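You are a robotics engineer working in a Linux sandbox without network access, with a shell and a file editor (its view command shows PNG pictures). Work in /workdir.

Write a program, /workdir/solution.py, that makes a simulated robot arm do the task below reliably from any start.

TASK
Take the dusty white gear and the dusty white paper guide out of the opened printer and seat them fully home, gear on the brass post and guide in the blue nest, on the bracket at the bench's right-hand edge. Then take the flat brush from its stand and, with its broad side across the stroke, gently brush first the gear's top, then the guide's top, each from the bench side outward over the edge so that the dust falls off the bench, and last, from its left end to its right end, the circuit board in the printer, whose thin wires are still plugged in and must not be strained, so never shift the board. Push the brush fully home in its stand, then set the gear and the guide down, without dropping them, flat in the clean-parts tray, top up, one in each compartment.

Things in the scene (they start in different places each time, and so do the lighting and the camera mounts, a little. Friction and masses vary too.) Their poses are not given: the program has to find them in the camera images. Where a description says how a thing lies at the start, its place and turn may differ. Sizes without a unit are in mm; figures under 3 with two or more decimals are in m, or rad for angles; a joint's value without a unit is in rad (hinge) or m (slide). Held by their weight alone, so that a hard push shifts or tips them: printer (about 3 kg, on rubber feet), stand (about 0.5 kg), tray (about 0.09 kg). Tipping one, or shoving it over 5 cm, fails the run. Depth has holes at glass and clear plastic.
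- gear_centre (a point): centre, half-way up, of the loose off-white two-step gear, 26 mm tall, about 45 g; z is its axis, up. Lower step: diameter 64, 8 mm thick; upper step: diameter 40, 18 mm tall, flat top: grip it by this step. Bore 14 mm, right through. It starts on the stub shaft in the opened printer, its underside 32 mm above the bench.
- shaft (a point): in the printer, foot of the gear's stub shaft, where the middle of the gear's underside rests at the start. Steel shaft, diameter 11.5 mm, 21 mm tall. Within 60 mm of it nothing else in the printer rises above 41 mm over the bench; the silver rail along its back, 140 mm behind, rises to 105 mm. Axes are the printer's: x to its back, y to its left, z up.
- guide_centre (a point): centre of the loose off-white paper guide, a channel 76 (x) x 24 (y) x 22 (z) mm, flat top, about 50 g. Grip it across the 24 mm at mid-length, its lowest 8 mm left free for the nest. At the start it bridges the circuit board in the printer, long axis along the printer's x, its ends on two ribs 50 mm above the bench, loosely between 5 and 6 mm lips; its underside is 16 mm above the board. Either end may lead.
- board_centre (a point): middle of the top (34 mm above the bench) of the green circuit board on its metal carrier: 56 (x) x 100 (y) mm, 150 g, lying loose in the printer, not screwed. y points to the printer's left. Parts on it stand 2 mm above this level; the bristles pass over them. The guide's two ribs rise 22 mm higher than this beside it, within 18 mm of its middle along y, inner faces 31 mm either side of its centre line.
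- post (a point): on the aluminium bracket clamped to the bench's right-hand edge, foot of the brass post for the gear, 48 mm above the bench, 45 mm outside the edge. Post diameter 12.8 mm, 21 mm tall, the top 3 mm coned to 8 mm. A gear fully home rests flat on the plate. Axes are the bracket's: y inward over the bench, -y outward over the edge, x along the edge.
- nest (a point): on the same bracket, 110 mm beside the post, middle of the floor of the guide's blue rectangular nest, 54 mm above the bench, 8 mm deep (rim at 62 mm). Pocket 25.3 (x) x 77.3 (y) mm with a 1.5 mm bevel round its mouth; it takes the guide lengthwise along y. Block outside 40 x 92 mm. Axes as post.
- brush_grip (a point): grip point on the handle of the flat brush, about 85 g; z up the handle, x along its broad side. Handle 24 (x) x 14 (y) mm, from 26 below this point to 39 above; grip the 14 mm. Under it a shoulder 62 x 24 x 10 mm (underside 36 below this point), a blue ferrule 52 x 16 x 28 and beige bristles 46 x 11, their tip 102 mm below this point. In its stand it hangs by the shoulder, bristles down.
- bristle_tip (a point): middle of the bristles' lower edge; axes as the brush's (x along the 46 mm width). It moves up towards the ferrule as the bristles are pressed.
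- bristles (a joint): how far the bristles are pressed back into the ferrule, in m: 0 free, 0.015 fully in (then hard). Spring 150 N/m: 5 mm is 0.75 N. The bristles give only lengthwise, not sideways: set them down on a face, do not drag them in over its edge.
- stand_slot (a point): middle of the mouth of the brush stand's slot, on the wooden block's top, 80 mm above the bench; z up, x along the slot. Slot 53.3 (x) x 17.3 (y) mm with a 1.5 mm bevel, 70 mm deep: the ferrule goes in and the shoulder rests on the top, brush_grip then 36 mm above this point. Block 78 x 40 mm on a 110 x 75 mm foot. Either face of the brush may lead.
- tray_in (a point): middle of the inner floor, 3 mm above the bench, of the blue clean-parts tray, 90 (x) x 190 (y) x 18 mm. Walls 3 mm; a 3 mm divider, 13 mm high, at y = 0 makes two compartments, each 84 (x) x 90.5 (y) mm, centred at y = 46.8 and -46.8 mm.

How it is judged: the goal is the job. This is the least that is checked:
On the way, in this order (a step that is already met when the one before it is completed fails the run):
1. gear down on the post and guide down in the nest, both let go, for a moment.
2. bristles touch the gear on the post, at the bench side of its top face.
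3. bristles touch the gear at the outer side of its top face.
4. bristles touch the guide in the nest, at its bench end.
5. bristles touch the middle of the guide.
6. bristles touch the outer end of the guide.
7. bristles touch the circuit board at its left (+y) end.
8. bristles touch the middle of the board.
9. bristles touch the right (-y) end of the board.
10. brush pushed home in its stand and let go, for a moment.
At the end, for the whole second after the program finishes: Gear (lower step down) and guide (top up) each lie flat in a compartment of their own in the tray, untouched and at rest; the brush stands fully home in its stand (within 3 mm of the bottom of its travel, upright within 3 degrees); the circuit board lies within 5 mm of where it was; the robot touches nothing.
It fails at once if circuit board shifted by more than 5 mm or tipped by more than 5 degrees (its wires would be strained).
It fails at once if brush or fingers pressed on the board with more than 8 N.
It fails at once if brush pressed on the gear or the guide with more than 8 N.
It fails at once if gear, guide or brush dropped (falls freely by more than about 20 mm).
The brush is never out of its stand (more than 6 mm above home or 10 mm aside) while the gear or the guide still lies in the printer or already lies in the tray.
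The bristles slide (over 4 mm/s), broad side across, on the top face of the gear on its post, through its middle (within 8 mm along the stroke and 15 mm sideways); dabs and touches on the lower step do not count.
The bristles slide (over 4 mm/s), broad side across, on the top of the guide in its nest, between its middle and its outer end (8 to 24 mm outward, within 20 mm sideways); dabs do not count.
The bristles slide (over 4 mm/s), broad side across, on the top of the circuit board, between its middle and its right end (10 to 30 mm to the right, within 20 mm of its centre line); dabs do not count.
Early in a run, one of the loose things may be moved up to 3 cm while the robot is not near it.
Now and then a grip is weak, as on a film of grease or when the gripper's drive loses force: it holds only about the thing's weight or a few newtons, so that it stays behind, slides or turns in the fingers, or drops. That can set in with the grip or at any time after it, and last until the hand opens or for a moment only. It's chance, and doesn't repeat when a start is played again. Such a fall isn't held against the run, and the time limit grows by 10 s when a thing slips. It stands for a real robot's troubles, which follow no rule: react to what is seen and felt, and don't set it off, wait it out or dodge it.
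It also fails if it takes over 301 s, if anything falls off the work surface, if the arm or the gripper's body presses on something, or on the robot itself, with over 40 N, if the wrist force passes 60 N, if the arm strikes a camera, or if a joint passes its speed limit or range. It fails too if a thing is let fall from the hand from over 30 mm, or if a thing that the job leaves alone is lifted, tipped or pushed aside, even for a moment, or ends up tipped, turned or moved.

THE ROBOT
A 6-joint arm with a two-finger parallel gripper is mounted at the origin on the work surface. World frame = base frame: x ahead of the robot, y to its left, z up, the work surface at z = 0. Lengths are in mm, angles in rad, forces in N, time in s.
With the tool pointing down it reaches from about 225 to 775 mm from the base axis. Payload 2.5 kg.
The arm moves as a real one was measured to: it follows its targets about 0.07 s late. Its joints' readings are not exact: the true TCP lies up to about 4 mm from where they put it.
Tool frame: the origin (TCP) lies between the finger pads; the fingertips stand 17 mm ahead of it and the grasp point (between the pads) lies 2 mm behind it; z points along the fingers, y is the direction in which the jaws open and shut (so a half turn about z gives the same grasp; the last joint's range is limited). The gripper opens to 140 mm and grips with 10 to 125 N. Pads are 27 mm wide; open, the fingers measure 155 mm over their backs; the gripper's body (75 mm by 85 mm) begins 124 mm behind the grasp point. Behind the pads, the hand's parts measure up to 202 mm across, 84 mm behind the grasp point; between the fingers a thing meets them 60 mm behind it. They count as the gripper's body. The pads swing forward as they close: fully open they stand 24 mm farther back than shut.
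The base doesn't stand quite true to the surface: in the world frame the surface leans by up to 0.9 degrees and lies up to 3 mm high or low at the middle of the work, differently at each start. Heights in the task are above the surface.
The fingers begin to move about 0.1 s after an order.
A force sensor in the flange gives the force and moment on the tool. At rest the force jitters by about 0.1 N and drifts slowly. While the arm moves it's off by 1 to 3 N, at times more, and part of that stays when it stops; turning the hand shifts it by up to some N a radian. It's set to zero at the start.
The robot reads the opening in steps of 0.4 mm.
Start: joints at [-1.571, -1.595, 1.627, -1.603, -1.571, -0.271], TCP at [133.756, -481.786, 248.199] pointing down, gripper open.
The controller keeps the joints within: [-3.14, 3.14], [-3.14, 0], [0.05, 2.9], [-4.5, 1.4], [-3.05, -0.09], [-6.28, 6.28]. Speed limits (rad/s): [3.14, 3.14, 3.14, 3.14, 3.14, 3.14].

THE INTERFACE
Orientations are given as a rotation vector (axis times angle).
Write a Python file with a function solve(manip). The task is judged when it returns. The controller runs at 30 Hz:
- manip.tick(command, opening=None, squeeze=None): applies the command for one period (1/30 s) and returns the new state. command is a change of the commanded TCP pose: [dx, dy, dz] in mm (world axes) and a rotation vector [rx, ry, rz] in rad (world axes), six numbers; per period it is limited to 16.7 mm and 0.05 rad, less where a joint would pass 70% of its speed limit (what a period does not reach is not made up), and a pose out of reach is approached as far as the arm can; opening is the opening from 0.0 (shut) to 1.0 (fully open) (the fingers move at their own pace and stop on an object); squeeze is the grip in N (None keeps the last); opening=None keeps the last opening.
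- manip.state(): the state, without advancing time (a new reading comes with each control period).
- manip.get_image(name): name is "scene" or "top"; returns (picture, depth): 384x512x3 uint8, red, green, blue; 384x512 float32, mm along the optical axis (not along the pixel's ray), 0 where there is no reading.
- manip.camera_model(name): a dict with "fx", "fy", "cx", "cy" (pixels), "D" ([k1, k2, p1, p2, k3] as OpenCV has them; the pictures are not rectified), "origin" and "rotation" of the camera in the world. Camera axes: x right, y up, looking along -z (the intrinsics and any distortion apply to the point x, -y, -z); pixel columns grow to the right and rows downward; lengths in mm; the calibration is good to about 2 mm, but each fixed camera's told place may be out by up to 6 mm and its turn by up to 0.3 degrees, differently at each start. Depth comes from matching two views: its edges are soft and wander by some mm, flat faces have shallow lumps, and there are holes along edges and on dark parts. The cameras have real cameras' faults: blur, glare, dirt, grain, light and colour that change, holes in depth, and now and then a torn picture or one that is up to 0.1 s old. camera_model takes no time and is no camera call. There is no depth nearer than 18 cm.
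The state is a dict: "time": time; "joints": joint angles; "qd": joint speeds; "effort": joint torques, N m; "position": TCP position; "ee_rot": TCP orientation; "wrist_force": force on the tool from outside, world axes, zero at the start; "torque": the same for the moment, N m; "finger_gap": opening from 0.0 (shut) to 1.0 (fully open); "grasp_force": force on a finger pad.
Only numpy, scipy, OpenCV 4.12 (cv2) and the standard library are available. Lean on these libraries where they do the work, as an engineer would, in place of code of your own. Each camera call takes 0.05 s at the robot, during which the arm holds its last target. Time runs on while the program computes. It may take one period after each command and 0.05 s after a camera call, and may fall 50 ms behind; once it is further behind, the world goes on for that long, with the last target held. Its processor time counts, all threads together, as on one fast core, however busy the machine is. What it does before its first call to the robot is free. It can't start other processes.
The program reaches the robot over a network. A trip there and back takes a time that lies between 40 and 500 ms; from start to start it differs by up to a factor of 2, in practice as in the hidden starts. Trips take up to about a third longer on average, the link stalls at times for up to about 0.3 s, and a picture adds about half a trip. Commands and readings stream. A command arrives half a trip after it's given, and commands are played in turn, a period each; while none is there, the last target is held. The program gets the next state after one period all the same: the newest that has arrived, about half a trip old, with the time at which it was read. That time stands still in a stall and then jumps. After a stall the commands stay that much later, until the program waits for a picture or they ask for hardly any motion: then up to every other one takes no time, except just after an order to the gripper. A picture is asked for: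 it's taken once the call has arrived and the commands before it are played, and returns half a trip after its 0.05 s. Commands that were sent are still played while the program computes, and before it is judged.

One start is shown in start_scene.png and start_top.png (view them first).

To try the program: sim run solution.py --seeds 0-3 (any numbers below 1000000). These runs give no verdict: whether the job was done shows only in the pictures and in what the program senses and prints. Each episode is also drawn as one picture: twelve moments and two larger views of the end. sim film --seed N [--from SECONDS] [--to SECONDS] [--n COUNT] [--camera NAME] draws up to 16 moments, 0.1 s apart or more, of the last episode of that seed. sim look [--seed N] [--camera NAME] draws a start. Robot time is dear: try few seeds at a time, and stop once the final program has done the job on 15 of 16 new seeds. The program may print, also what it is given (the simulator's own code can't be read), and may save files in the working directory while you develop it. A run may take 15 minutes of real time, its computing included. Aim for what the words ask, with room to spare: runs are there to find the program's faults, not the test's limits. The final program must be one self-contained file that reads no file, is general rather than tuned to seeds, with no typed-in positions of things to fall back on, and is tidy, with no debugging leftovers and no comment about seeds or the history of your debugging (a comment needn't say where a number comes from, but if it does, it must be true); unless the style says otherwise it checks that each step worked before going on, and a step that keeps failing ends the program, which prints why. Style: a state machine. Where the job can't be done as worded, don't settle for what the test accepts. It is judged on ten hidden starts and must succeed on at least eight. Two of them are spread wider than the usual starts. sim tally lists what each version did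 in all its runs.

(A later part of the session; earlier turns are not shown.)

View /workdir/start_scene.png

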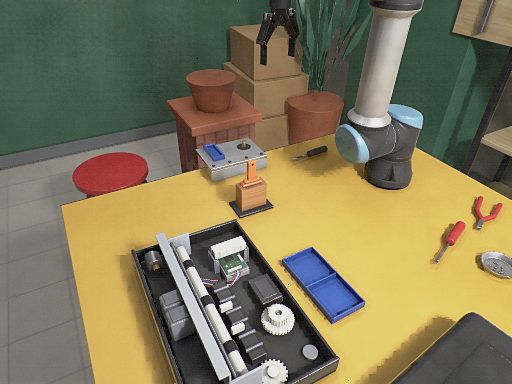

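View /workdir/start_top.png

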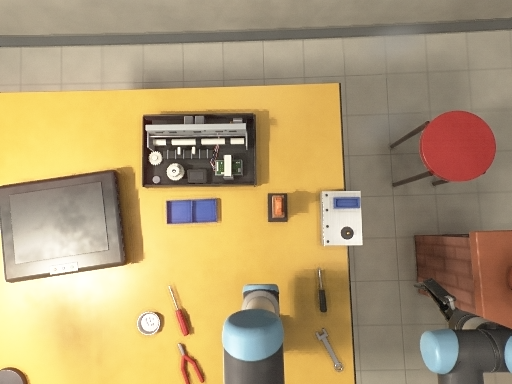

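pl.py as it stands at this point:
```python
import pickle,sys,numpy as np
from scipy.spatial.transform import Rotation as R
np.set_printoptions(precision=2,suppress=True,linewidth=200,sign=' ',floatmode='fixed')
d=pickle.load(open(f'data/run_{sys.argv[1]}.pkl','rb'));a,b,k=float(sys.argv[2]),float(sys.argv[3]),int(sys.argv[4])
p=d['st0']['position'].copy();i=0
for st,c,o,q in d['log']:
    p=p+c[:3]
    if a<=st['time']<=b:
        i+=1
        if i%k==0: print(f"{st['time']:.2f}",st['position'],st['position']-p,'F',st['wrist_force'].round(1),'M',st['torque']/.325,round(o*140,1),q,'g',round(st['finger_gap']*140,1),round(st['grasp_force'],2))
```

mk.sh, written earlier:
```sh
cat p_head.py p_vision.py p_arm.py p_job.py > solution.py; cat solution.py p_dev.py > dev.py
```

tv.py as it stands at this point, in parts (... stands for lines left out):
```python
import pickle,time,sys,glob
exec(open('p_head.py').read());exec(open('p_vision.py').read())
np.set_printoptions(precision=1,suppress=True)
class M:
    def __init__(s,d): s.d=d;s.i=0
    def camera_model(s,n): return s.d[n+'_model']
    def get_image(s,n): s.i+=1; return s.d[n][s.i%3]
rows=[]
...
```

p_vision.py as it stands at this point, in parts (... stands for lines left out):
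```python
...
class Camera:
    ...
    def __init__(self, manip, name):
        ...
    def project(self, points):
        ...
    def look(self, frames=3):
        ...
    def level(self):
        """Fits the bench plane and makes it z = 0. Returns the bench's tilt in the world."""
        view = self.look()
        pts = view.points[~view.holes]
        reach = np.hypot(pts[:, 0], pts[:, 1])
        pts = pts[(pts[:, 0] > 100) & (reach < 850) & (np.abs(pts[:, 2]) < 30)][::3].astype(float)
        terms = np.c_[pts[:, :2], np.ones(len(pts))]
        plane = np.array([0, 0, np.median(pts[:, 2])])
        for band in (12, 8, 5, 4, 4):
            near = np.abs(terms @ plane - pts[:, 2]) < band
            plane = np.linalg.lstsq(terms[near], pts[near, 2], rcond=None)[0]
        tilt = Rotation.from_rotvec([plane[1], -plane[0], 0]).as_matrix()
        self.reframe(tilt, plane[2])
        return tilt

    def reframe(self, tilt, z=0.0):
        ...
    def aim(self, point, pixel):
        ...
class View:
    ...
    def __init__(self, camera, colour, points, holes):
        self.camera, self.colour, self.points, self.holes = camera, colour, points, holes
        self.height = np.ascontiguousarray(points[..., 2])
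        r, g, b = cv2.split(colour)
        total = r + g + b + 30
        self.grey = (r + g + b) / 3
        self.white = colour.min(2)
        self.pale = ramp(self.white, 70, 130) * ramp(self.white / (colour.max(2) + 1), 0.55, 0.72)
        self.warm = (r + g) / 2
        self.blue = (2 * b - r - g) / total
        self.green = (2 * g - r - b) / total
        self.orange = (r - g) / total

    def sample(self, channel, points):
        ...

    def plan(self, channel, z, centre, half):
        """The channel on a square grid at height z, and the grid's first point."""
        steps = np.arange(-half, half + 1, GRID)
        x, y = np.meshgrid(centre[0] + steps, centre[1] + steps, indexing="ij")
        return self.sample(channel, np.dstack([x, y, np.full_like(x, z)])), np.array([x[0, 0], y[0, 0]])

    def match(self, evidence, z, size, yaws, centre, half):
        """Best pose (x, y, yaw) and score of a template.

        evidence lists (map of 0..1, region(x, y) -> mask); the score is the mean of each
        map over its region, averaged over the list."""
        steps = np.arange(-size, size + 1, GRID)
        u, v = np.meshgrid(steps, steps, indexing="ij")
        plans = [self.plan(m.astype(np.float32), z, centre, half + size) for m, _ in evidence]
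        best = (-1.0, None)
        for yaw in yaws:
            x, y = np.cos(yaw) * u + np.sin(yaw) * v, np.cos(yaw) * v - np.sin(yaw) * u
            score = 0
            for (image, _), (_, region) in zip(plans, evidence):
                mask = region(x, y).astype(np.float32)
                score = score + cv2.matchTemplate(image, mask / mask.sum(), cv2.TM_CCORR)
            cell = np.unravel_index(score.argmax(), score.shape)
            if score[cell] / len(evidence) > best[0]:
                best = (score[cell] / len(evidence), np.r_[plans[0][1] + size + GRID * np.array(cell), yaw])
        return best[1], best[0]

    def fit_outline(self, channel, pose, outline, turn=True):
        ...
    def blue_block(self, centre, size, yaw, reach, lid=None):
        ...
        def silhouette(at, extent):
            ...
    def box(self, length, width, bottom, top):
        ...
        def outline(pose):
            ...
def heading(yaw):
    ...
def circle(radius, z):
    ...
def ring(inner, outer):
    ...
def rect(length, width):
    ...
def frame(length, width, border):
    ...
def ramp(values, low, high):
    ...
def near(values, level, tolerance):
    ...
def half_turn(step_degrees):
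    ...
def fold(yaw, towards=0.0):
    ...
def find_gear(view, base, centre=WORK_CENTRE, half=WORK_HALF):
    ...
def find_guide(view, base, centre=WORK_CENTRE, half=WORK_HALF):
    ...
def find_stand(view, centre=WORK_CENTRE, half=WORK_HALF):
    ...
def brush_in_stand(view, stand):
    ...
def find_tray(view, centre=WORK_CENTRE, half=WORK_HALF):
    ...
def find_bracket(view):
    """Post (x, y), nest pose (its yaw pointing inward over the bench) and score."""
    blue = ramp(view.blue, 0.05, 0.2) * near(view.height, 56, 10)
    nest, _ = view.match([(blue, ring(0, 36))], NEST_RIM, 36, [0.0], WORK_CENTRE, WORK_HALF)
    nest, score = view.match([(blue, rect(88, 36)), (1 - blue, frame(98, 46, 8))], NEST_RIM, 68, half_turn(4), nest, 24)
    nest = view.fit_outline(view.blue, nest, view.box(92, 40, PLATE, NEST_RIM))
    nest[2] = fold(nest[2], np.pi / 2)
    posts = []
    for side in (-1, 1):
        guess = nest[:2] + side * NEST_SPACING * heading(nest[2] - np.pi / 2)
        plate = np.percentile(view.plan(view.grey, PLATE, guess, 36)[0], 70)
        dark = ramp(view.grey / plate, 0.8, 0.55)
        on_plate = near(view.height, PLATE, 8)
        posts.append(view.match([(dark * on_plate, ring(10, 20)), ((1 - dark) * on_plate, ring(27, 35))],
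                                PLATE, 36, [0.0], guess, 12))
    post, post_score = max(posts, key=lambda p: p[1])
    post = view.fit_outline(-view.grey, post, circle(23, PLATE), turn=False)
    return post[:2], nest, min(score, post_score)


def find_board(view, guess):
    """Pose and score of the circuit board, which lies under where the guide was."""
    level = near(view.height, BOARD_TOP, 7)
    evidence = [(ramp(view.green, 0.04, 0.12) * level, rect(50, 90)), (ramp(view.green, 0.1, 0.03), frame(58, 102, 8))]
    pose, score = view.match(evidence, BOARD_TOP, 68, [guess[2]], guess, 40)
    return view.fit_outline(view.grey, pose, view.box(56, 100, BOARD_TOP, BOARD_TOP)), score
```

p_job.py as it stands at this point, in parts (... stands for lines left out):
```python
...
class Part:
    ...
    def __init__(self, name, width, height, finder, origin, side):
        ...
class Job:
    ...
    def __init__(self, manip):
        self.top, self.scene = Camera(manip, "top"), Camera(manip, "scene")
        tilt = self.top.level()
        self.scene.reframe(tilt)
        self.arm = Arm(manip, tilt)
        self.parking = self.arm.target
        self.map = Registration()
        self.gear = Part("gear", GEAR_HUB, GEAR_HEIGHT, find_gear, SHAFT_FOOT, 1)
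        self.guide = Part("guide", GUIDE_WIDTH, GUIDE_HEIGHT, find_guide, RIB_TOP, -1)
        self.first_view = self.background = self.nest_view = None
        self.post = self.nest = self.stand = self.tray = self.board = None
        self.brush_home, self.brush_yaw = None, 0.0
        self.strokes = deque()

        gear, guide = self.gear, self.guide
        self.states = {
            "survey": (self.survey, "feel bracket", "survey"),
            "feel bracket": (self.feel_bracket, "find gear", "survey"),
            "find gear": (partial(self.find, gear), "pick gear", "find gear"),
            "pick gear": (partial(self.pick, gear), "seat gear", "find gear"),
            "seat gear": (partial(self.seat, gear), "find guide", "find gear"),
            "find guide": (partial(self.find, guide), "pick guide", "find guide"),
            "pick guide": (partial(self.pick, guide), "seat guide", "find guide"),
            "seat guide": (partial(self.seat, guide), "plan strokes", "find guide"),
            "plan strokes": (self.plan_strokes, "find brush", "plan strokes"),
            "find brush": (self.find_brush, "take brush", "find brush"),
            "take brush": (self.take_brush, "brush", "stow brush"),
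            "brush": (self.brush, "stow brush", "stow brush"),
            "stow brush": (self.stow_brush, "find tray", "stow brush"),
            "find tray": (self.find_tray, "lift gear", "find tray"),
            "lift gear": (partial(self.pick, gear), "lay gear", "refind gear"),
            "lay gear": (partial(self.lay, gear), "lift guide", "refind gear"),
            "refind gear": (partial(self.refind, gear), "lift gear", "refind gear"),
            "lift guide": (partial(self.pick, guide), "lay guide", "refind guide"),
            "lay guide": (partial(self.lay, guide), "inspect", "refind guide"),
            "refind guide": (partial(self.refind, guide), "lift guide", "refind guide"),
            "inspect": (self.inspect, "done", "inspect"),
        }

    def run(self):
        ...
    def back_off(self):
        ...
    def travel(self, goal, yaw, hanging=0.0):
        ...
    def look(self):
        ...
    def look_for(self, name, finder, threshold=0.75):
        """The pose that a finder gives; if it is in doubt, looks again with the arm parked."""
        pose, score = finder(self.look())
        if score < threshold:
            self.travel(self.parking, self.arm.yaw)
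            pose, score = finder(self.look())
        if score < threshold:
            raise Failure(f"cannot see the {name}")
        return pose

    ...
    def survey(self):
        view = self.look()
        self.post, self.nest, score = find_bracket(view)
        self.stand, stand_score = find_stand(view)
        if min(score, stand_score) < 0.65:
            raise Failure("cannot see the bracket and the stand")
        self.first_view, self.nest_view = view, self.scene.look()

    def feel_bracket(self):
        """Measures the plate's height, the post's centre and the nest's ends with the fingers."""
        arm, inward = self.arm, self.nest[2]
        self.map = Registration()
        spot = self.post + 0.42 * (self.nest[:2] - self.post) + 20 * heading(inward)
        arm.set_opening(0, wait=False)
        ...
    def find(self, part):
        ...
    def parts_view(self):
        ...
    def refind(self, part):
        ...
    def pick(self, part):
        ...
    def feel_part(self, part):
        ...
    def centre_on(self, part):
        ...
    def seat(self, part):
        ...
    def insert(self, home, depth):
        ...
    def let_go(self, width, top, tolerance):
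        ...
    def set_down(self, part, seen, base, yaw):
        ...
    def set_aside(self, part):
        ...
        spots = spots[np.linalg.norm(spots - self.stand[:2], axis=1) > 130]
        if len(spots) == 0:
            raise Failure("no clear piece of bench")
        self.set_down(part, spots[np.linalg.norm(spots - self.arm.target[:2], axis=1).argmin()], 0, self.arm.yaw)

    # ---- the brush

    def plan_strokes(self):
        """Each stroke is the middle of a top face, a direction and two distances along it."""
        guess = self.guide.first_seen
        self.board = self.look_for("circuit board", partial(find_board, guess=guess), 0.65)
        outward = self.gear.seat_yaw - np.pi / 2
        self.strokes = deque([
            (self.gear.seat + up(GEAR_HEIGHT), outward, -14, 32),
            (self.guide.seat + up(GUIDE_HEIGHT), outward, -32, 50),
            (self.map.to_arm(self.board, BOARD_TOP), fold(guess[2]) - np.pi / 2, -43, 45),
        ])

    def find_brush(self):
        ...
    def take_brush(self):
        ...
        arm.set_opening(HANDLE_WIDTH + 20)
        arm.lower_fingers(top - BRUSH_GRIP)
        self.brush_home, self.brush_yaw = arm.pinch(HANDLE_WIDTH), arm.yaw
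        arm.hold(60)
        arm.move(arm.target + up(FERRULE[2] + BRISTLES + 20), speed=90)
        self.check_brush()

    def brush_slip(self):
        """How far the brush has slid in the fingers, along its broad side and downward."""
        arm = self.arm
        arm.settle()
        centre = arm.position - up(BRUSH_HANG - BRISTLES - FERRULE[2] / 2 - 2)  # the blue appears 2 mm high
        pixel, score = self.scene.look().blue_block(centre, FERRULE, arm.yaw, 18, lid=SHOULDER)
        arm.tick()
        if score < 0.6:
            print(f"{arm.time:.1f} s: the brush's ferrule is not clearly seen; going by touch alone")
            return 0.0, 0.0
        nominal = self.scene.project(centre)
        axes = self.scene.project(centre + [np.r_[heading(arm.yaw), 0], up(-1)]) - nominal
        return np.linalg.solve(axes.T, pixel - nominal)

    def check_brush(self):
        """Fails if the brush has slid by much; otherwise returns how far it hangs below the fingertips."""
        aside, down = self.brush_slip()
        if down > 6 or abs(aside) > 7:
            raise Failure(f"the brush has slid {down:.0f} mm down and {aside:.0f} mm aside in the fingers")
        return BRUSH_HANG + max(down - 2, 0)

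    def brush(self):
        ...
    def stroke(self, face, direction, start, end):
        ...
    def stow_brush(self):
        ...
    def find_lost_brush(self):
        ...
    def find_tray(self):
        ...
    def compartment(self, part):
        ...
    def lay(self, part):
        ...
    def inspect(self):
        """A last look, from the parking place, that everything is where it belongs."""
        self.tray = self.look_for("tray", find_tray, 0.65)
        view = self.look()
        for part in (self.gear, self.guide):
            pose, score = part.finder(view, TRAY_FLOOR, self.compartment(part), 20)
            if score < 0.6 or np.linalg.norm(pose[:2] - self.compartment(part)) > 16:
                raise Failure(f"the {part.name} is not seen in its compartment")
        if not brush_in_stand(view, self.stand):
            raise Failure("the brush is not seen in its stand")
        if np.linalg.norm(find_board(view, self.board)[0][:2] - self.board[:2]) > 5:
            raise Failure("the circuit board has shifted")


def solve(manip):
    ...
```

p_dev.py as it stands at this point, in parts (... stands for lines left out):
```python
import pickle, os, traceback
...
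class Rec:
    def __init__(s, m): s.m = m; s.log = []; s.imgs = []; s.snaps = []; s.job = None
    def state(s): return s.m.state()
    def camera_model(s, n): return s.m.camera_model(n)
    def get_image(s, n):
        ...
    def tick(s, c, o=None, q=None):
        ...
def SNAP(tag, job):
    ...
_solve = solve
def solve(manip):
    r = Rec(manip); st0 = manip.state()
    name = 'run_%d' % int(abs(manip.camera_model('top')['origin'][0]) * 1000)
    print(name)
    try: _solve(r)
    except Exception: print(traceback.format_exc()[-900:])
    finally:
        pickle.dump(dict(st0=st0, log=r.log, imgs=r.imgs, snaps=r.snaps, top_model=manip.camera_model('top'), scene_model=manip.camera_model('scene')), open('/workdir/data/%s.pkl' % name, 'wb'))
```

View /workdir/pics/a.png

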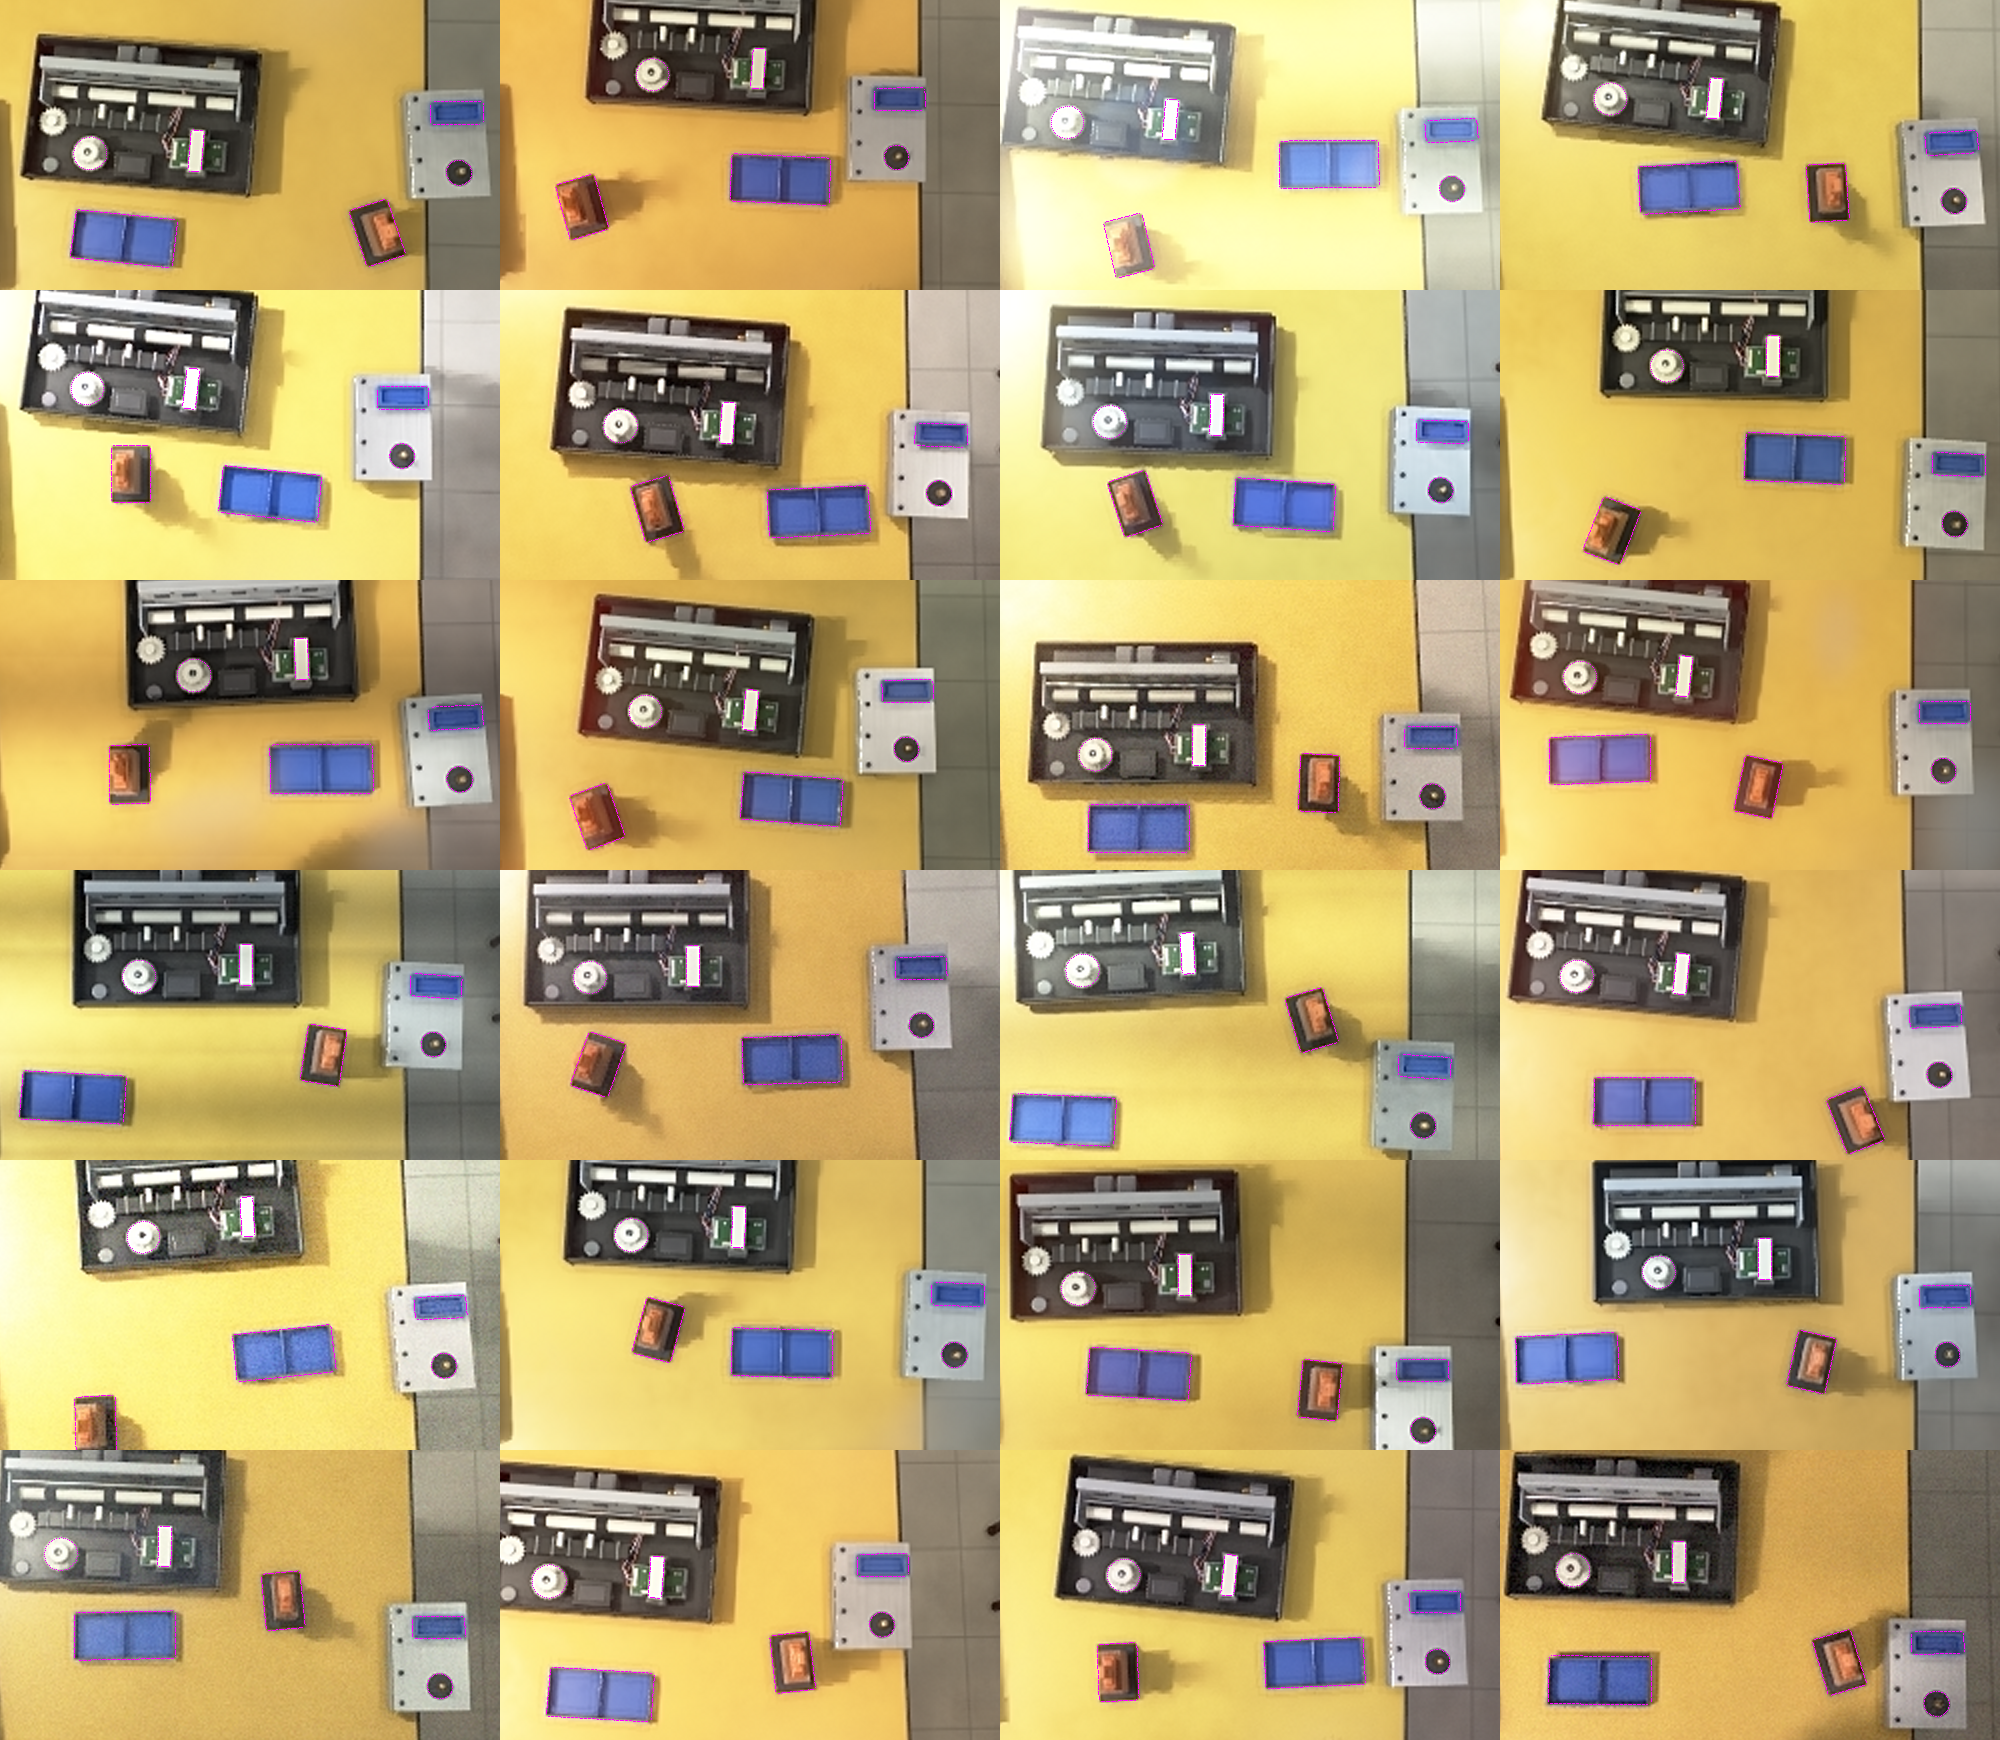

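```bash
cd /workdir; python3 - <<'E'
s=open('p_vision.py').read()
s=s.replace("self.green = (2 * g - r - b) / total","self.green = (g - np.maximum(r, b)) / total")
s=s.replace('''    level = near(view.height, BOARD_TOP, 7)
    evidence = [(ramp(view.green, 0.04, 0.12) * level, rect(50, 90)), (ramp(view.green, 0.1, 0.03), frame(58, 102, 8))]
''','''    green = ramp(view.green, 0.01, 0.045)
    evidence = [(green * near(view.height, BOARD_TOP, 7), rect(50, 90)), (1 - green, frame(58, 102, 8))]
''')
s=s.replace('''    return post[:2], nest, min(score, post_score)
''','''    between = nest[:2] - post[:2]
    nest[2] = fold(np.arctan2(between[1], between[0]) + np.pi / 2, nest[2])
    return post[:2], nest, min(score, post_score)
''')
s=s.replace('''    def match(self''','''    def hidden(self, pose):
        """Whether the arm, which is taller than anything on the bench, hides the ground near a pose."""
        return (self.plan(self.height, 0, pose, 100)[0] > BRUSH_TOP + 40).mean() > 0.01

    def match(self''')
open('p_vision.py','w').write(s)
s=open('p_job.py').read()
s=s.replace('''        pose, score = finder(self.look())
        if score < threshold:
            self.travel''','''        view = self.look()
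        pose, score = finder(view)
        if score < threshold or view.hidden(pose):
            self.travel''')
s=s.replace("> 0.08:","> 0.1:")
s=s.replace('''        self.board = self.look_for("circuit board", partial(find_board, guess=guess), 0.65)
''','''        pose, score = find_board(self.look(), guess)
        self.board = pose if score > 0.7 else guess  # the guide bridged the board's middle
''').replace("fold(guess[2]) - np.pi / 2","fold(self.board[2]) - np.pi / 2")
s=s.replace('''        if np.linalg.norm(find_board(view, self.board)[0][:2] - self.board[:2]) > 5:''','''        pose, score = find_board(view, self.board)
        if score > 0.7 and np.linalg.norm(pose[:2] - self.board[:2]) > 5:''')
open('p_job.py','w').write(s)
E
cat > p_dev.py <<'E'

import pickle, os, traceback
np.set_printoptions(precision=1, suppress=True)
class Rec:
    def __init__(s, m): s.m = m; s.log = []; s.imgs = []
    def state(s): return s.m.state()
    def camera_model(s, n): return s.m.camera_model(n)
    def get_image(s, n):
        r = s.m.get_image(n); s.imgs.append((s.m.state()['time'], n, r)); return r
    def tick(s, c, o=None, q=None):
        st = s.m.tick(c, o, q); s.log.append((st, np.array(c), o, q)); return st
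LINE = []
def _wrap(cls, name, fmt):
    f = getattr(cls, name)
    def g(self, *a, **k):
        r = f(self, *a, **k); LINE.append(fmt(self, a, r)); return r
    setattr(cls, name, g)
_wrap(Job, 'insert', lambda s, a, r: 'ins %.1f %s' % (r, s.arm.position[:2] - a[0][:2]))
_wrap(Job, 'brush_slip', lambda s, a, r: 'slip %s' % np.array(r))
_wrap(Job, 'plan_strokes', lambda s, a, r: 'board-guide %s' % ((s.board - s.guide.first_seen) * [1, 1, 57.3]))
_wrap(Arm, 'support', lambda s, a, r: 'sup %.2f' % r)
_wrap(Job, 'feel_bracket', lambda s, a, r: 'off %s yaw %.1f seen %.1f' % (s.gear.seat - np.r_[s.post, 48], np.degrees(s.gear.seat_yaw), np.degrees(s.nest[2]) - 90))
_p = Arm.pinch
def pinch(s, w):
    t = s.target; r = _p(s, w); LINE.append('pinch %.1f' % ((r - t)[:2] @ s.jaw)); return r
Arm.pinch = pinch
_t = Arm.touch
def touch(s, d):
    t = s.target[2]; r = _t(s, d); LINE.append('touch %.1f' % (t - r)); return r
Arm.touch = touch
_fb = find_board
def find_board(view, guess):
    r = _fb(view, guess); LINE.append('board %s %.2f' % (r[0][:2] - guess[:2], r[1])); return r
def solve(manip):
    r = Rec(manip); st0 = manip.state()
    name = 'run_%d' % int(abs(manip.camera_model('top')['origin'][0]) * 1000)
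    print(name)
    try:
        job = Job(r)
        def traced(n, f):
            def g():
                try: return f()
                finally:
                    if LINE: print('%5.1f %s: %s' % (job.arm.time, n, ' | '.join(LINE))); LINE.clear()
            return g
        job.states = {n: (traced(n, f), a, b) for n, (f, a, b) in job.states.items()}
        if 'inject' in globals(): inject(job)
        job.run()
    except Exception: print(traceback.format_exc()[-900:])
    finally:
        pickle.dump(dict(st0=st0, log=r.log, imgs=r.imgs, top_model=manip.camera_model('top'), scene_model=manip.camera_model('scene')), open('/workdir/data/%s.pkl' % name, 'wb'))
E
sh mk.sh; time sim run dev.py --seeds 4-7
```

```text
seed 4: ran (187.38 s, 2.36 s of it while the program computed)
  peaks (forces smoothed over 0.04 s; joint_speed as a share of its limit): {'wrist_N': 18.16, 'joint_speed': 0.44}
  printed:
    run_363293
     23.6 feel bracket: touch 12.0 | pinch 4.1 | pinch -1.6 | pinch 3.5 | off [ 4.1 -1.7  6. ] yaw 0.6 seen -1.3
     40.7 pick gear: touch 7.2 | pinch 0.1 | pinch 0.0
     50.5 seat gear: ins 0.0 [ 0.2 -0.2] | touch 3.2
     60.5 pick guide: touch 7.8 | pinch -0.0
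     68.2 seat guide: ins 0.1 [ 0.2 -0.2] | touch 3.1
     68.3 plan strokes: board [-1.1 -0.2] 0.89 | board-guide [-1.1 -0.2 -0.8]
     85.0 take brush: touch 7.6 | pinch 0.0 | slip [-7.3 -0.5]
    85.0 s, take brush: the brush has slid -1 mm down and -7 mm aside in the fingers
    109.8 stow brush: slip [-7.2 -0.6] | ins 49.7 [0.2 0.2] | ins 49.6 [-0.1  0. ] | ins 49.5 [-0.5 -0.2] | ins 50.1 [0.6 0.3] | ins 46.2 [0.3 0.2]
    109.8 s, stow brush: the brush does not go into its slot
    135.7 stow brush: slip [-7.2 -0.6] | ins 49.7 [0.4 0.1] | ins 49.5 [-0.1 -0.1] | ins 49.5 [-0.3 -0.3] | ins 50.0 [-0.4 -0.1] | ins 46.2 [0.3 0.1]
    135.7 s, stow brush: the brush does not go into its slot
    161.0 stow brush: slip [-7.2 -0.6] | ins 49.7 [0.1 0.1] | ins 49.5 [-0.3 -0.1] | ins 49.5 [-0.2 -0.2] | ins 50.1 [-0.3 -0.1] | ins 46.2 [0.3 0.1]
    161.0 s, stow brush: the brush does not go into its slot
    185.1 stow brush: slip [-7.2 -0.6] | ins 49.5 [-0.2  0. ] | ins 49.6 [ 0.1 -0. ] | ins 49.6 [0.1 0. ] | ins 50.1 [0.5 0.2] | ins 46.2 [0.4 0.1]
    185.1 s, stow brush: the brush does not go into its slot
    Giving up: 'stow brush' keeps failing (the brush does not go into its slot).
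seed 5: stopped at 234.65 s: the program stopped with an error, or used up its computing time (234.65 s, 6.2 s of it while the program computed)
  peaks (forces smoothed over 0.04 s; joint_speed as a share of its limit): {'wrist_N': 26.76, 'joint_speed': 0.56}
  printed:
    Traceback (most recent call last):
      File "/workdir/dev.py", line 1088, in solve
        pickle.dump(dict(st0=st0, log=r.log, imgs=r.imgs, top_model=manip.camera_model('top'), scene_model=manip.camera_model('scene')), open('/workdir/data/%s.pkl' % name, 'wb'))
        ~~~~~~~~~~~^^^^^^^^^^^^^^^^^^^^^^^^^^^^^^^^^^^^^^^^^^^^^^^^^^^^^^^^^^^^^^^^^^^^^^^^^^^^^^^^^^^^^^^^^^^^^^^^^^^^^^^^^^^^^^^^^^^^^^^^^^^^^^^^^^^^^^^^^^^^^^^^^^^^^^^^^^^^^^^^
    OSError: [Errno 27] File too large
    run_361457
     23.5 feel bracket: touch 20.5 | pinch 0.6 | pinch -0.7 | pinch -0.2 | off [ 0.5 -0.7 -2.5] yaw -3.2 seen -3.1
     40.9 pick gear: touch 8.3 | pinch -0.1 | pinch -1.8
     52.4 seat gear: ins 0.4 [ 1.  -0.2] | touch 3.1
     62.9 pick guide: touch 7.9 | pinch -0.0
     71.2 seat guide: ins 0.0 [ 0.2 -0.2] | touch 3.2
     71.4 plan strokes: board [-0.8 -0.2] 0.79 | board-guide [-0.8 -0.2 -0.2]
     87.3 take brush: touch 7.3 | pinch 0.0 | slip [-5.2  1.6]
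    120.8 brush: slip [ 0.8 -1. ] | sup -0.32 | sup 0.64 | slip [-0.  0.] | sup -0.68 | sup 0.16 | slip [-1.9  0.7] | sup -0.78 | sup 0.60
    148.5 stow brush: slip [-4.1  0.9] | ins 46.1 [ 0.3 -0.1] | ins 46.0 [ 0.2 -0.1] | ins 46.1 [ 0.5 -0. ] | ins 49.4 [-0.3 -0.1] | ins 27.3 [0.1 0. ]
    148.5 s, stow brush: the brush does not go into its slot
    182.0 stow brush: slip [-3.9  0.1] | ins 27.6 [-0.1  0. ] | ins 27.8 [ 0.2 -0. ] | ins 27.8 [0.1 0. ] | ins 46.2 [-0.6 -0.3] | ins 0.0 [0.1 0.1] | touch 2.9
    191.9 lift gear: pinch -0.0
    199.7 lay gear: touch 3.4
    207.0 lift guide: pinch 0.0
    216.7 lay guide: touch -0.1
    216.7 s, lay guide: it lies +2.8 mm from its proper height
    223.3 s, refind guide: cannot see the tray
    226.6 s, refind guide: cannot see the tray
    229.8 s, refind guide: cannot see the tray
    233.0 s, refind guide: cannot see the tray
    Giving up: 'refind guide' keeps failing (cannot see the tray).
seed 6: ran (191.59 s, 3.78 s of it while the program computed)
  peaks (forces smoothed over 0.04 s; joint_speed as a share of its limit): {'wrist_N': 20.93, 'joint_speed': 0.46}
  printed:
    run_401602
     26.4 feel bracket: touch 14.2 | pinch -1.2 | pinch 2.8 | pinch -0.3 | off [-1.2  2.8  3.8] yaw -0.7 seen -0.5
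     46.5 pick gear: touch 4.9 | pinch 3.8 | pinch -2.8
     58.6 seat gear: ins 0.1 [-0.1 -0.2] | touch 3.1
     71.3 pick guide: touch 8.0 | pinch -0.0
     80.9 seat guide: ins -0.0 [ 0.1 -0.1] | touch 3.2
     81.1 plan strokes: board [-0.4 -0.2] 0.87 | board-guide [-0.4 -0.2 -2. ]
     96.7 take brush: touch 7.1 | pinch -0.0 | slip [-1.1 -1.2]
    130.7 brush: slip [ 1.8 -1.3] | sup -1.02 | sup 0.05 | slip [ 1.6 -1.2] | sup -0.73 | sup 0.19 | slip [-1.8  0.8] | sup -0.85 | sup 0.27
    145.5 stow brush: slip [-1.1 -1.2] | ins -0.0 [ 0.1 -0.1] | touch 3.0
    153.6 lift gear: pinch -0.0
    163.8 lay gear: touch 4.9
    173.0 lift guide: pinch 0.0
    183.0 lay guide: touch 3.4
    188.3 inspect: board [0.  0.1] 0.88
    Done after 188.3 s.
seed 7: stopped at 206.12 s: the program stopped with an error, or used up its computing time (206.12 s, 4.13 s of it while the program computed)
  peaks (forces smoothed over 0.04 s; joint_speed as a share of its limit): {'wrist_N': 22.3, 'joint_speed': 0.46}
  printed:
    Traceback (most recent call last):
      File "/workdir/dev.py", line 1088, in solve
        pickle.dump(dict(st0=st0, log=r.log, imgs=r.imgs, top_model=manip.camera_model('top'), scene_model=manip.camera_model('scene')), open('/workdir/data/%s.pkl' % name, 'wb'))
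        ~~~~~~~~~~~^^^^^^^^^^^^^^^^^^^^^^^^^^^^^^^^^^^^^^^^^^^^^^^^^^^^^^^^^^^^^^^^^^^^^^^^^^^^^^^^^^^^^^^^^^^^^^^^^^^^^^^^^^^^^^^^^^^^^^^^^^^^^^^^^^^^^^^^^^^^^^^^^^^^^^^^^^^^^^^^
    OSError: [Errno 27] File too large
    run_339277
     28.4 feel bracket: touch 24.5 | pinch -1.8 | pinch 0.9 | pinch 0.6 | off [-1.8  0.8 -6.5] yaw 3.1 seen 2.8
     46.0 pick gear: touch 7.7 | pinch 3.4 | pinch -0.1
    46.0 s, pick gear: the grip is weak
     71.3 pick gear: touch 8.0 | pinch 0.1 | pinch -1.6
     82.4 seat gear: ins 0.4 [ 0.3 -0.3] | touch 2.9
     93.6 pick guide: touch 7.9 | pinch 0.0
    102.3 seat guide: ins -0.2 [ 0.2 -0.2] | touch 3.4
    102.5 plan strokes: board [-0.6 -1. ] 0.89 | board-guide [-0.6 -1.  -0.3]
    117.8 take brush: touch 6.5 | pinch -0.0 | slip [ 1. -2.]
    150.1 brush: slip [ 0.6 -1.8] | sup -1.03 | sup 0.06 | slip [ 0.6 -1. ] | sup -0.86 | sup 0.13 | slip [-1.8 -0.6] | sup -0.64 | sup 0.43
    163.1 stow brush: slip [ 1. -2.] | ins -0.0 [ 0.1 -0.1] | touch 3.0
    171.4 lift gear: pinch -0.0
    181.7 lay gear: touch 5.4
    190.5 lift guide: pinch -0.0
    199.8 lay guide: touch 3.6
    204.7 inspect: board [ 0. -0.] 0.89
    Done after 204.7 s.
seed 4 drawn, picture: /workdir/pics/film_39_4.png
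seed 5 drawn, picture: /workdir/pics/film_39_5.png
seed 6 drawn, picture: /workdir/pics/film_39_6.png
seed 7 drawn, picture: /workdir/pics/film_39_7.png
4 run

real	7m18.832s
user	0m0.063s
sys	0m0.016s
```

View /workdir/pics/film_39_5.png

```bash
cd /workdir; ls -la data/run*; python3 pl.py 401602 152.5 164 5
```

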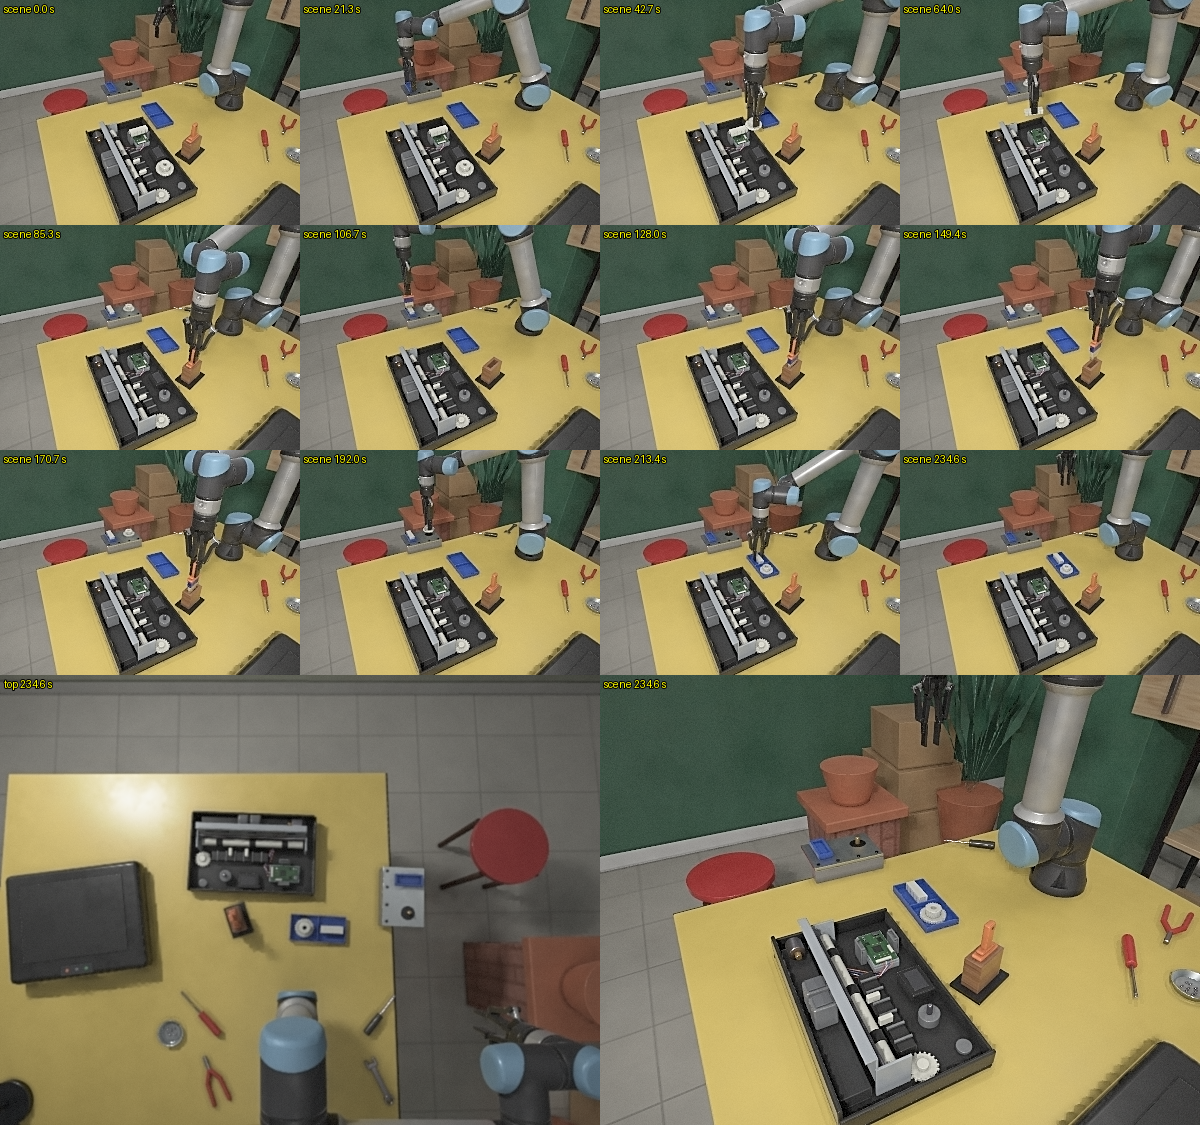

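```text
-rw-r--r-- 1 agent agent 67108864 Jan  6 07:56 data/run_339277.pkl
-rw-r--r-- 1 agent agent 67108864 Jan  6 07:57 data/run_361457.pkl
-rw-r--r-- 1 agent agent 52718458 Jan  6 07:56 data/run_363293.pkl
-rw-r--r-- 1 agent agent 56661064 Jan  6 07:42 data/run_366712.pkl
-rw-r--r-- 1 agent agent 56658692 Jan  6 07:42 data/run_368985.pkl
-rw-r--r-- 1 agent agent 65102266 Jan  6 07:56 data/run_401602.pkl
152.63 [ 358.55 -364.28   75.97] [ 0.12 -0.15  0.27] F [-6.00 -1.30  3.60] M [ 0.39  0.71 -0.39] 0.0 30 g 38.1 29.26
152.81 [ 358.52 -364.29   75.95] [ 0.07 -0.17 -1.96] F [-6.20 -1.20  3.60] M [ 0.33  0.68 -0.40] 0.0 30 g 38.1 29.26
152.97 [ 358.39 -363.99   77.80] [-0.14  0.12 -7.95] F [-5.60 -0.90 -1.70] M [-0.09  0.40 -0.38] 0.0 30 g 38.1 29.49
153.13 [ 358.47 -363.99   84.97] [ -0.16   0.11 -10.53] F [-4.60 -0.60  0.50] M [-0.13  0.40 -0.36] 0.0 30 g 38.1 29.5
153.30 [ 358.60 -364.04   94.72] [-0.10  0.04 -7.71] F [-5.60 -1.60 -0.10] M [-0.16  0.51 -0.40] 0.0 30 g 38.1 29.5
153.47 [ 358.72 -364.10  102.22] [ 0.01 -0.01 -1.47] F [-4.90 -1.50 -0.60] M [-0.04  0.40 -0.35] 0.0 30 g 38.1 29.5
153.64 [ 358.73 -364.08  103.69] [-0.01  0.00 -2.12] F [-5.60 -1.50 -1.00] M [-0.10  0.41 -0.37] 0.0 30 g 38.1 29.5
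153.79 [ 358.59 -363.85  104.99] [ -0.37   0.20 -22.50] F [-6.10 -1.00 -2.60] M [-0.03  0.46 -0.44] 0.0 30 g 38.1 29.49
153.97 [ 358.81 -363.84  126.74] [ -0.50   0.16 -35.15] F [-5.90 -1.90 -1.30] M [-0.09  0.41 -0.37] 0.0 30 g 38.1 29.5
154.13 [ 359.29 -363.99  159.15] [ -0.31  -0.04 -31.48] F [-5.80 -1.40  0.50] M [-0.10  0.38 -0.33] 0.0 30 g 38.1 29.5
154.29 [ 359.68 -364.11  187.76] [ -0.02  -0.31 -11.15] F [-4.70 -0.50  0.00] M [-0.10  0.39 -0.37] 0.0 30 g 38.1 29.51
154.47 [ 359.77 -363.82  199.00] [-0.40 -5.14  0.10] F [-5.60 -2.00 -0.50] M [-0.24  0.43 -0.40] 0.0 30 g 38.1 29.51
154.64 [ 360.09 -358.71  198.76] [ -1.22 -12.33  -0.10] F [-5.20 -1.40 -0.10] M [-0.29  0.44 -0.35] 0.0 30 g 38.1 29.51
154.81 [ 361.23 -346.59  198.76] [ -1.85 -19.44  -0.05] F [-5.30 -2.20 -0.80] M [-0.36  0.45 -0.32] 0.0 30 g 38.1 29.51
154.97 [ 363.02 -327.52  198.72] [ -2.44 -26.10  -0.03] F [-6.60 -1.50 -0.90] M [-0.21  0.52 -0.43] 0.0 30 g 38.1 29.51
155.12 [ 365.13 -304.79  198.69] [ -3.26 -35.05   0.01] F [-6.30 -0.80 -0.10] M [-0.28  0.49 -0.37] 0.0 30 g 38.1 29.52
155.31 [ 368.21 -271.78  198.63] [ -3.59 -38.95   0.05] F [-4.70 -0.10 -0.70] M [-0.40  0.39 -0.23] 0.0 30 g 37.3 30.84
155.47 [ 371.38 -237.52  198.53] [ -4.23 -46.05   0.05] F [-4.90 -1.40 -0.50] M [-0.17  0.36 -0.17] 0.0 30 g 36.9 36.08
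155.63 [ 375.19 -196.68  198.44] [ -4.58 -50.08   0.07] F [-6.30  1.40 -0.60] M [-0.12  0.41 -0.22] 0.0 30 g 36.9 36.09
155.81 [ 379.53 -149.90  198.33] [ -4.61 -50.73   0.08] F [-3.80 -2.80  0.60] M [-0.16  0.32 -0.07] 0.0 30 g 36.9 36.09
155.97 [ 383.92 -102.65  198.24] [ -4.75 -52.40   0.11] F [-1.60 -0.60  0.70] M [-0.03  0.21 -0.08] 0.0 30 g 36.9 36.09
156.14 [388.46 -53.82 198.15] [ -4.76 -52.94   0.14] F [-2.10  0.10 -0.10] M [ 0.02  0.14 -0.04] 0.0 30 g 36.9 36.09
156.31 [393.00  -4.50 197.98] [ -4.73 -52.33   0.09] F [-1.90  1.20 -1.30] M [ 0.02  0.14  0.01] 0.0 30 g 36.9 36.1
156.47 [ 397.48   44.26  197.89] [ -4.58 -50.57   0.12] F [-1.50  1.10  1.20] M [ 0.08  0.17 -0.04] 0.0 30 g 36.9 36.1
156.64 [ 401.81   91.41  197.78] [ -4.34 -47.67   0.12] F [-1.70 -1.10 -1.40] M [ 0.00  0.04  0.08] 0.0 30 g 36.9 36.11
156.80 [ 405.74  133.72  197.68] [ -4.16 -45.89   0.12] F [-1.20  1.40 -0.80] M [ 0.16  0.09 -0.04] 0.0 30 g 36.9 36.11
156.97 [ 409.66  176.69  197.54] [ -3.56 -38.85   0.07] F [-1.30 -0.70 -1.00] M [-0.02  0.02  0.13] 0.0 30 g 36.9 36.11
157.14 [ 413.00  212.98  197.46] [ -3.04 -33.10   0.07] F [-1.50 -2.10 -0.10] M [ 0.04  0.03  0.14] 0.0 30 g 36.9 36.12
157.31 [ 415.84  243.94  197.37] [ -2.46 -26.61   0.03] F [-0.40  0.60 -0.70] M [ 0.01 -0.13  0.06] 0.0 30 g 36.9 36.12
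157.47 [ 418.13  268.87  197.29] [ -1.83 -19.55  -0.01] F [-1.30 -0.30 -1.70] M [ 0.01 -0.12  0.07] 0.0 30 g 36.9 36.12
157.64 [ 419.80  287.24  197.22] [ -1.16 -12.06  -0.04] F [-0.50  0.50 -0.60] M [ 0.04 -0.10  0.08] 0.0 30 g 36.9 36.12
157.80 [ 420.79  298.26  197.16] [-0.51 -4.70 -0.10] F [ 0.10 -1.70 -0.70] M [ 0.05 -0.11  0.03] 0.0 30 g 36.9 36.12
157.97 [ 421.24  302.87  197.09] [ 0.07 -0.07 12.21] F [ 0.60 -1.10 -0.20] M [-0.01 -0.12  0.06] 0.0 30 g 36.9 36.12
158.14 [ 421.46  303.08  186.39] [  0.62   0.18  34.26] F [ 0.80 -0.30  1.40] M [-0.02 -0.06  0.04] 0.0 30 g 36.9 36.12
158.30 [ 421.11  303.01  156.85] [  0.70   0.19  46.25] F [ 1.80 -0.30  0.40] M [ 0.01 -0.15 -0.03] 0.0 30 g 36.9 36.12
158.47 [ 420.51  302.88  113.69] [  0.45   0.11  38.69] F [ 1.70 -1.50 -0.40] M [-0.07 -0.15  0.01] 0.0 30 g 36.9 36.12
158.63 [ 419.91  302.74   78.73] [ 0.03 -0.01 20.80] F [ 0.70 -1.20 -0.70] M [-0.00 -0.02  0.01] 0.0 30 g 36.9 36.12
158.80 [ 419.53  302.62   58.96] [-0.34 -0.13  1.54] F [ 0.70 -0.60 -0.80] M [-0.05 -0.08 -0.01] 0.0 30 g 36.9 36.12
158.97 [ 419.79  302.73   57.26] [-0.09 -0.02 -0.16] F [ 0.80 -0.50 -0.20] M [-0.01 -0.09  0.01] 0.0 30 g 36.9 36.13
159.13 [ 419.81  302.75   57.35] [-0.06  0.01 -0.07] F [ 0.50 -0.40 -0.20] M [-0.04 -0.08 -0.01] 0.0 30 g 36.9 36.12
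159.31 [ 419.84  302.75   57.37] [-0.02  0.01  1.28] F [ 0.50 -0.30 -0.30] M [-0.02 -0.10  0.00] 0.0 30 g 36.9 36.13
159.47 [ 419.87  302.77   55.99] [ 0.03  0.03  2.01] F [ 0.40  0.20 -0.10] M [ 0.01 -0.11 -0.03] 0.0 30 g 36.9 36.13
159.64 [ 419.83  302.77   53.74] [ 0.02  0.03  2.31] F [ 0.40 -0.00  0.10] M [ 0.03 -0.08 -0.03] 0.0 30 g 36.9 36.13
159.81 [ 419.78  302.73   51.26] [-0.01  0.00  2.44] F [ 0.80 -0.40 -0.60] M [-0.05 -0.17 -0.05] 0.0 30 g 36.9 36.13
159.97 [ 419.71  302.74   48.74] [-0.05  0.01  2.09] F [ 0.50 -0.20 -0.40] M [ 0.01 -0.08 -0.04] 0.0 30 g 36.9 36.13
160.14 [ 419.71  302.75   46.42] [-0.02  0.02  2.32] F [ 0.80 -0.30 -0.60] M [-0.03 -0.13 -0.03] 0.0 30 g 36.9 36.13
160.31 [ 419.69  302.73   43.98] [-0.02  0.01  2.33] F [ 0.10  0.30 -0.70] M [ 0.02 -0.05 -0.02] 0.0 30 g 36.9 36.13
160.47 [ 419.66  302.73   41.56] [-0.03  0.01  2.18] F [ 0.70 -0.50 -0.60] M [-0.07 -0.09  0.04] 0.0 30 g 36.9 36.13
160.64 [ 419.65  302.75   39.33] [-0.02  0.03  2.31] F [ 1.70 -0.50  0.20] M [-0.00 -0.16 -0.03] 0.0 30 g 36.9 36.13
160.81 [ 419.62  302.74   37.02] [-0.03  0.03  2.34] F [ 0.70 -0.90 -0.50] M [-0.09 -0.14  0.02] 0.0 30 g 36.9 36.13
160.97 [ 419.56  302.72   34.71] [-0.08  0.00  0.29] F [ 0.30 -0.60 -0.90] M [-0.09 -0.12  0.04] 0.0 30 g 36.9 36.13
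161.14 [ 419.59  302.72   34.35] [-0.04  0.01  1.09] F [ 0.10 -0.70 -0.50] M [-0.09 -0.05  0.06] 0.0 30 g 36.9 36.13
161.31 [ 419.77  302.80   33.60] [ 0.08  0.06  0.01] F [-2.10 -1.70  8.30] M [-1.19  2.72  0.11] 0.0 30 g 36.9 36.85
161.47 [ 419.86  302.86   33.74] [ 0.17  0.11  0.15] F [ 0.80 -0.90  0.20] M [ 0.01 -0.32  0.06] 50.0 10 g 36.9 36.2
161.62 [ 419.71  302.78   33.62] [ 0.01  0.03 -0.43] F [ 0.70 -0.90  0.30] M [-0.08 -0.12  0.04] 50.0 10 g 49.9 0.0
161.81 [ 419.59  302.71   34.25] [ -0.24  -0.05 -11.77] F [-0.10 -0.70  0.10] M [-0.01 -0.10  0.02] 50.0 10 g 49.9 0.0
161.97 [ 419.77  302.76   45.48] [-0.12 -0.02 -7.11] F [-0.60 -0.50  0.70] M [-0.04 -0.07  0.04] 50.0 10 g 49.9 0.0
162.13 [ 420.11  302.87   52.68] [ 0.22  0.09  0.09] F [-0.30 -0.20 -0.60] M [-0.08 -0.13  0.00] 50.0 10 g 49.9 0.0
162.31 [ 419.90  302.81   52.61] [ 0.01  0.03  0.03] F [ 0.50 -0.50 -1.10] M [-0.13 -0.22 -0.01] 0.0 10 g 49.9 0.0
162.47 [ 419.89  302.80   52.60] [ 0.00  0.02  0.01] F [ 0.20 -0.60 -1.00] M [-0.15 -0.19  0.04] 0.0 10 g 31.8 0.0
162.64 [ 419.89  302.81   52.59] [-0.00  0.03  0.00] F [ 0.40 -0.70 -1.10] M [-0.17 -0.20  0.01] 0.0 10 g 0.0 0.0
162.81 [ 419.87  302.78   52.56] [-0.00  0.01  1.27] F [ 0.60 -0.70 -1.40] M [-0.16 -0.22  0.03] 0.0 10 g 0.0 0.0
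162.97 [ 419.88  302.80   51.57] [ 0.01  0.03  0.97] F [ 1.40 -0.70 -1.10] M [-0.12 -0.24 -0.01] 0.0 10 g 0.0 0.0
163.14 [ 419.88  302.80   50.61] [ 0.02  0.03  1.05] F [ 1.00 -0.10 -0.60] M [-0.08 -0.18 -0.01] 0.0 10 g 0.0 0.0
163.31 [ 419.87  302.79   49.56] [ 0.02  0.02  1.06] F [ 0.90 -0.80 -0.50] M [-0.15 -0.18 -0.01] 0.0 10 g 0.0 0.0
163.47 [ 419.85  302.79   48.51] [ 0.02  0.03  1.14] F [ 0.80 -0.10 -0.00] M [-0.02 -0.15 -0.04] 0.0 10 g 0.0 0.0
163.64 [ 419.99  302.86   47.69] [ 0.15  0.09 -0.04] F [-1.60 -1.40  9.70] M [-1.23  2.60 -0.03] 0.0 10 g 0.0 4.74
163.81 [ 420.00  302.86   47.98] [ 0.08  0.08 -7.21] F [ 0.80  0.20 -0.70] M [ 0.04 -0.14 -0.06] 0.0 10 g 0.0 0.0
163.97 [ 419.97  302.81   54.40] [-0.04  0.02 -9.46] F [ 0.80 -0.40  0.40] M [-0.10 -0.16  0.04] 36.0 10 g 0.0 0.0
```

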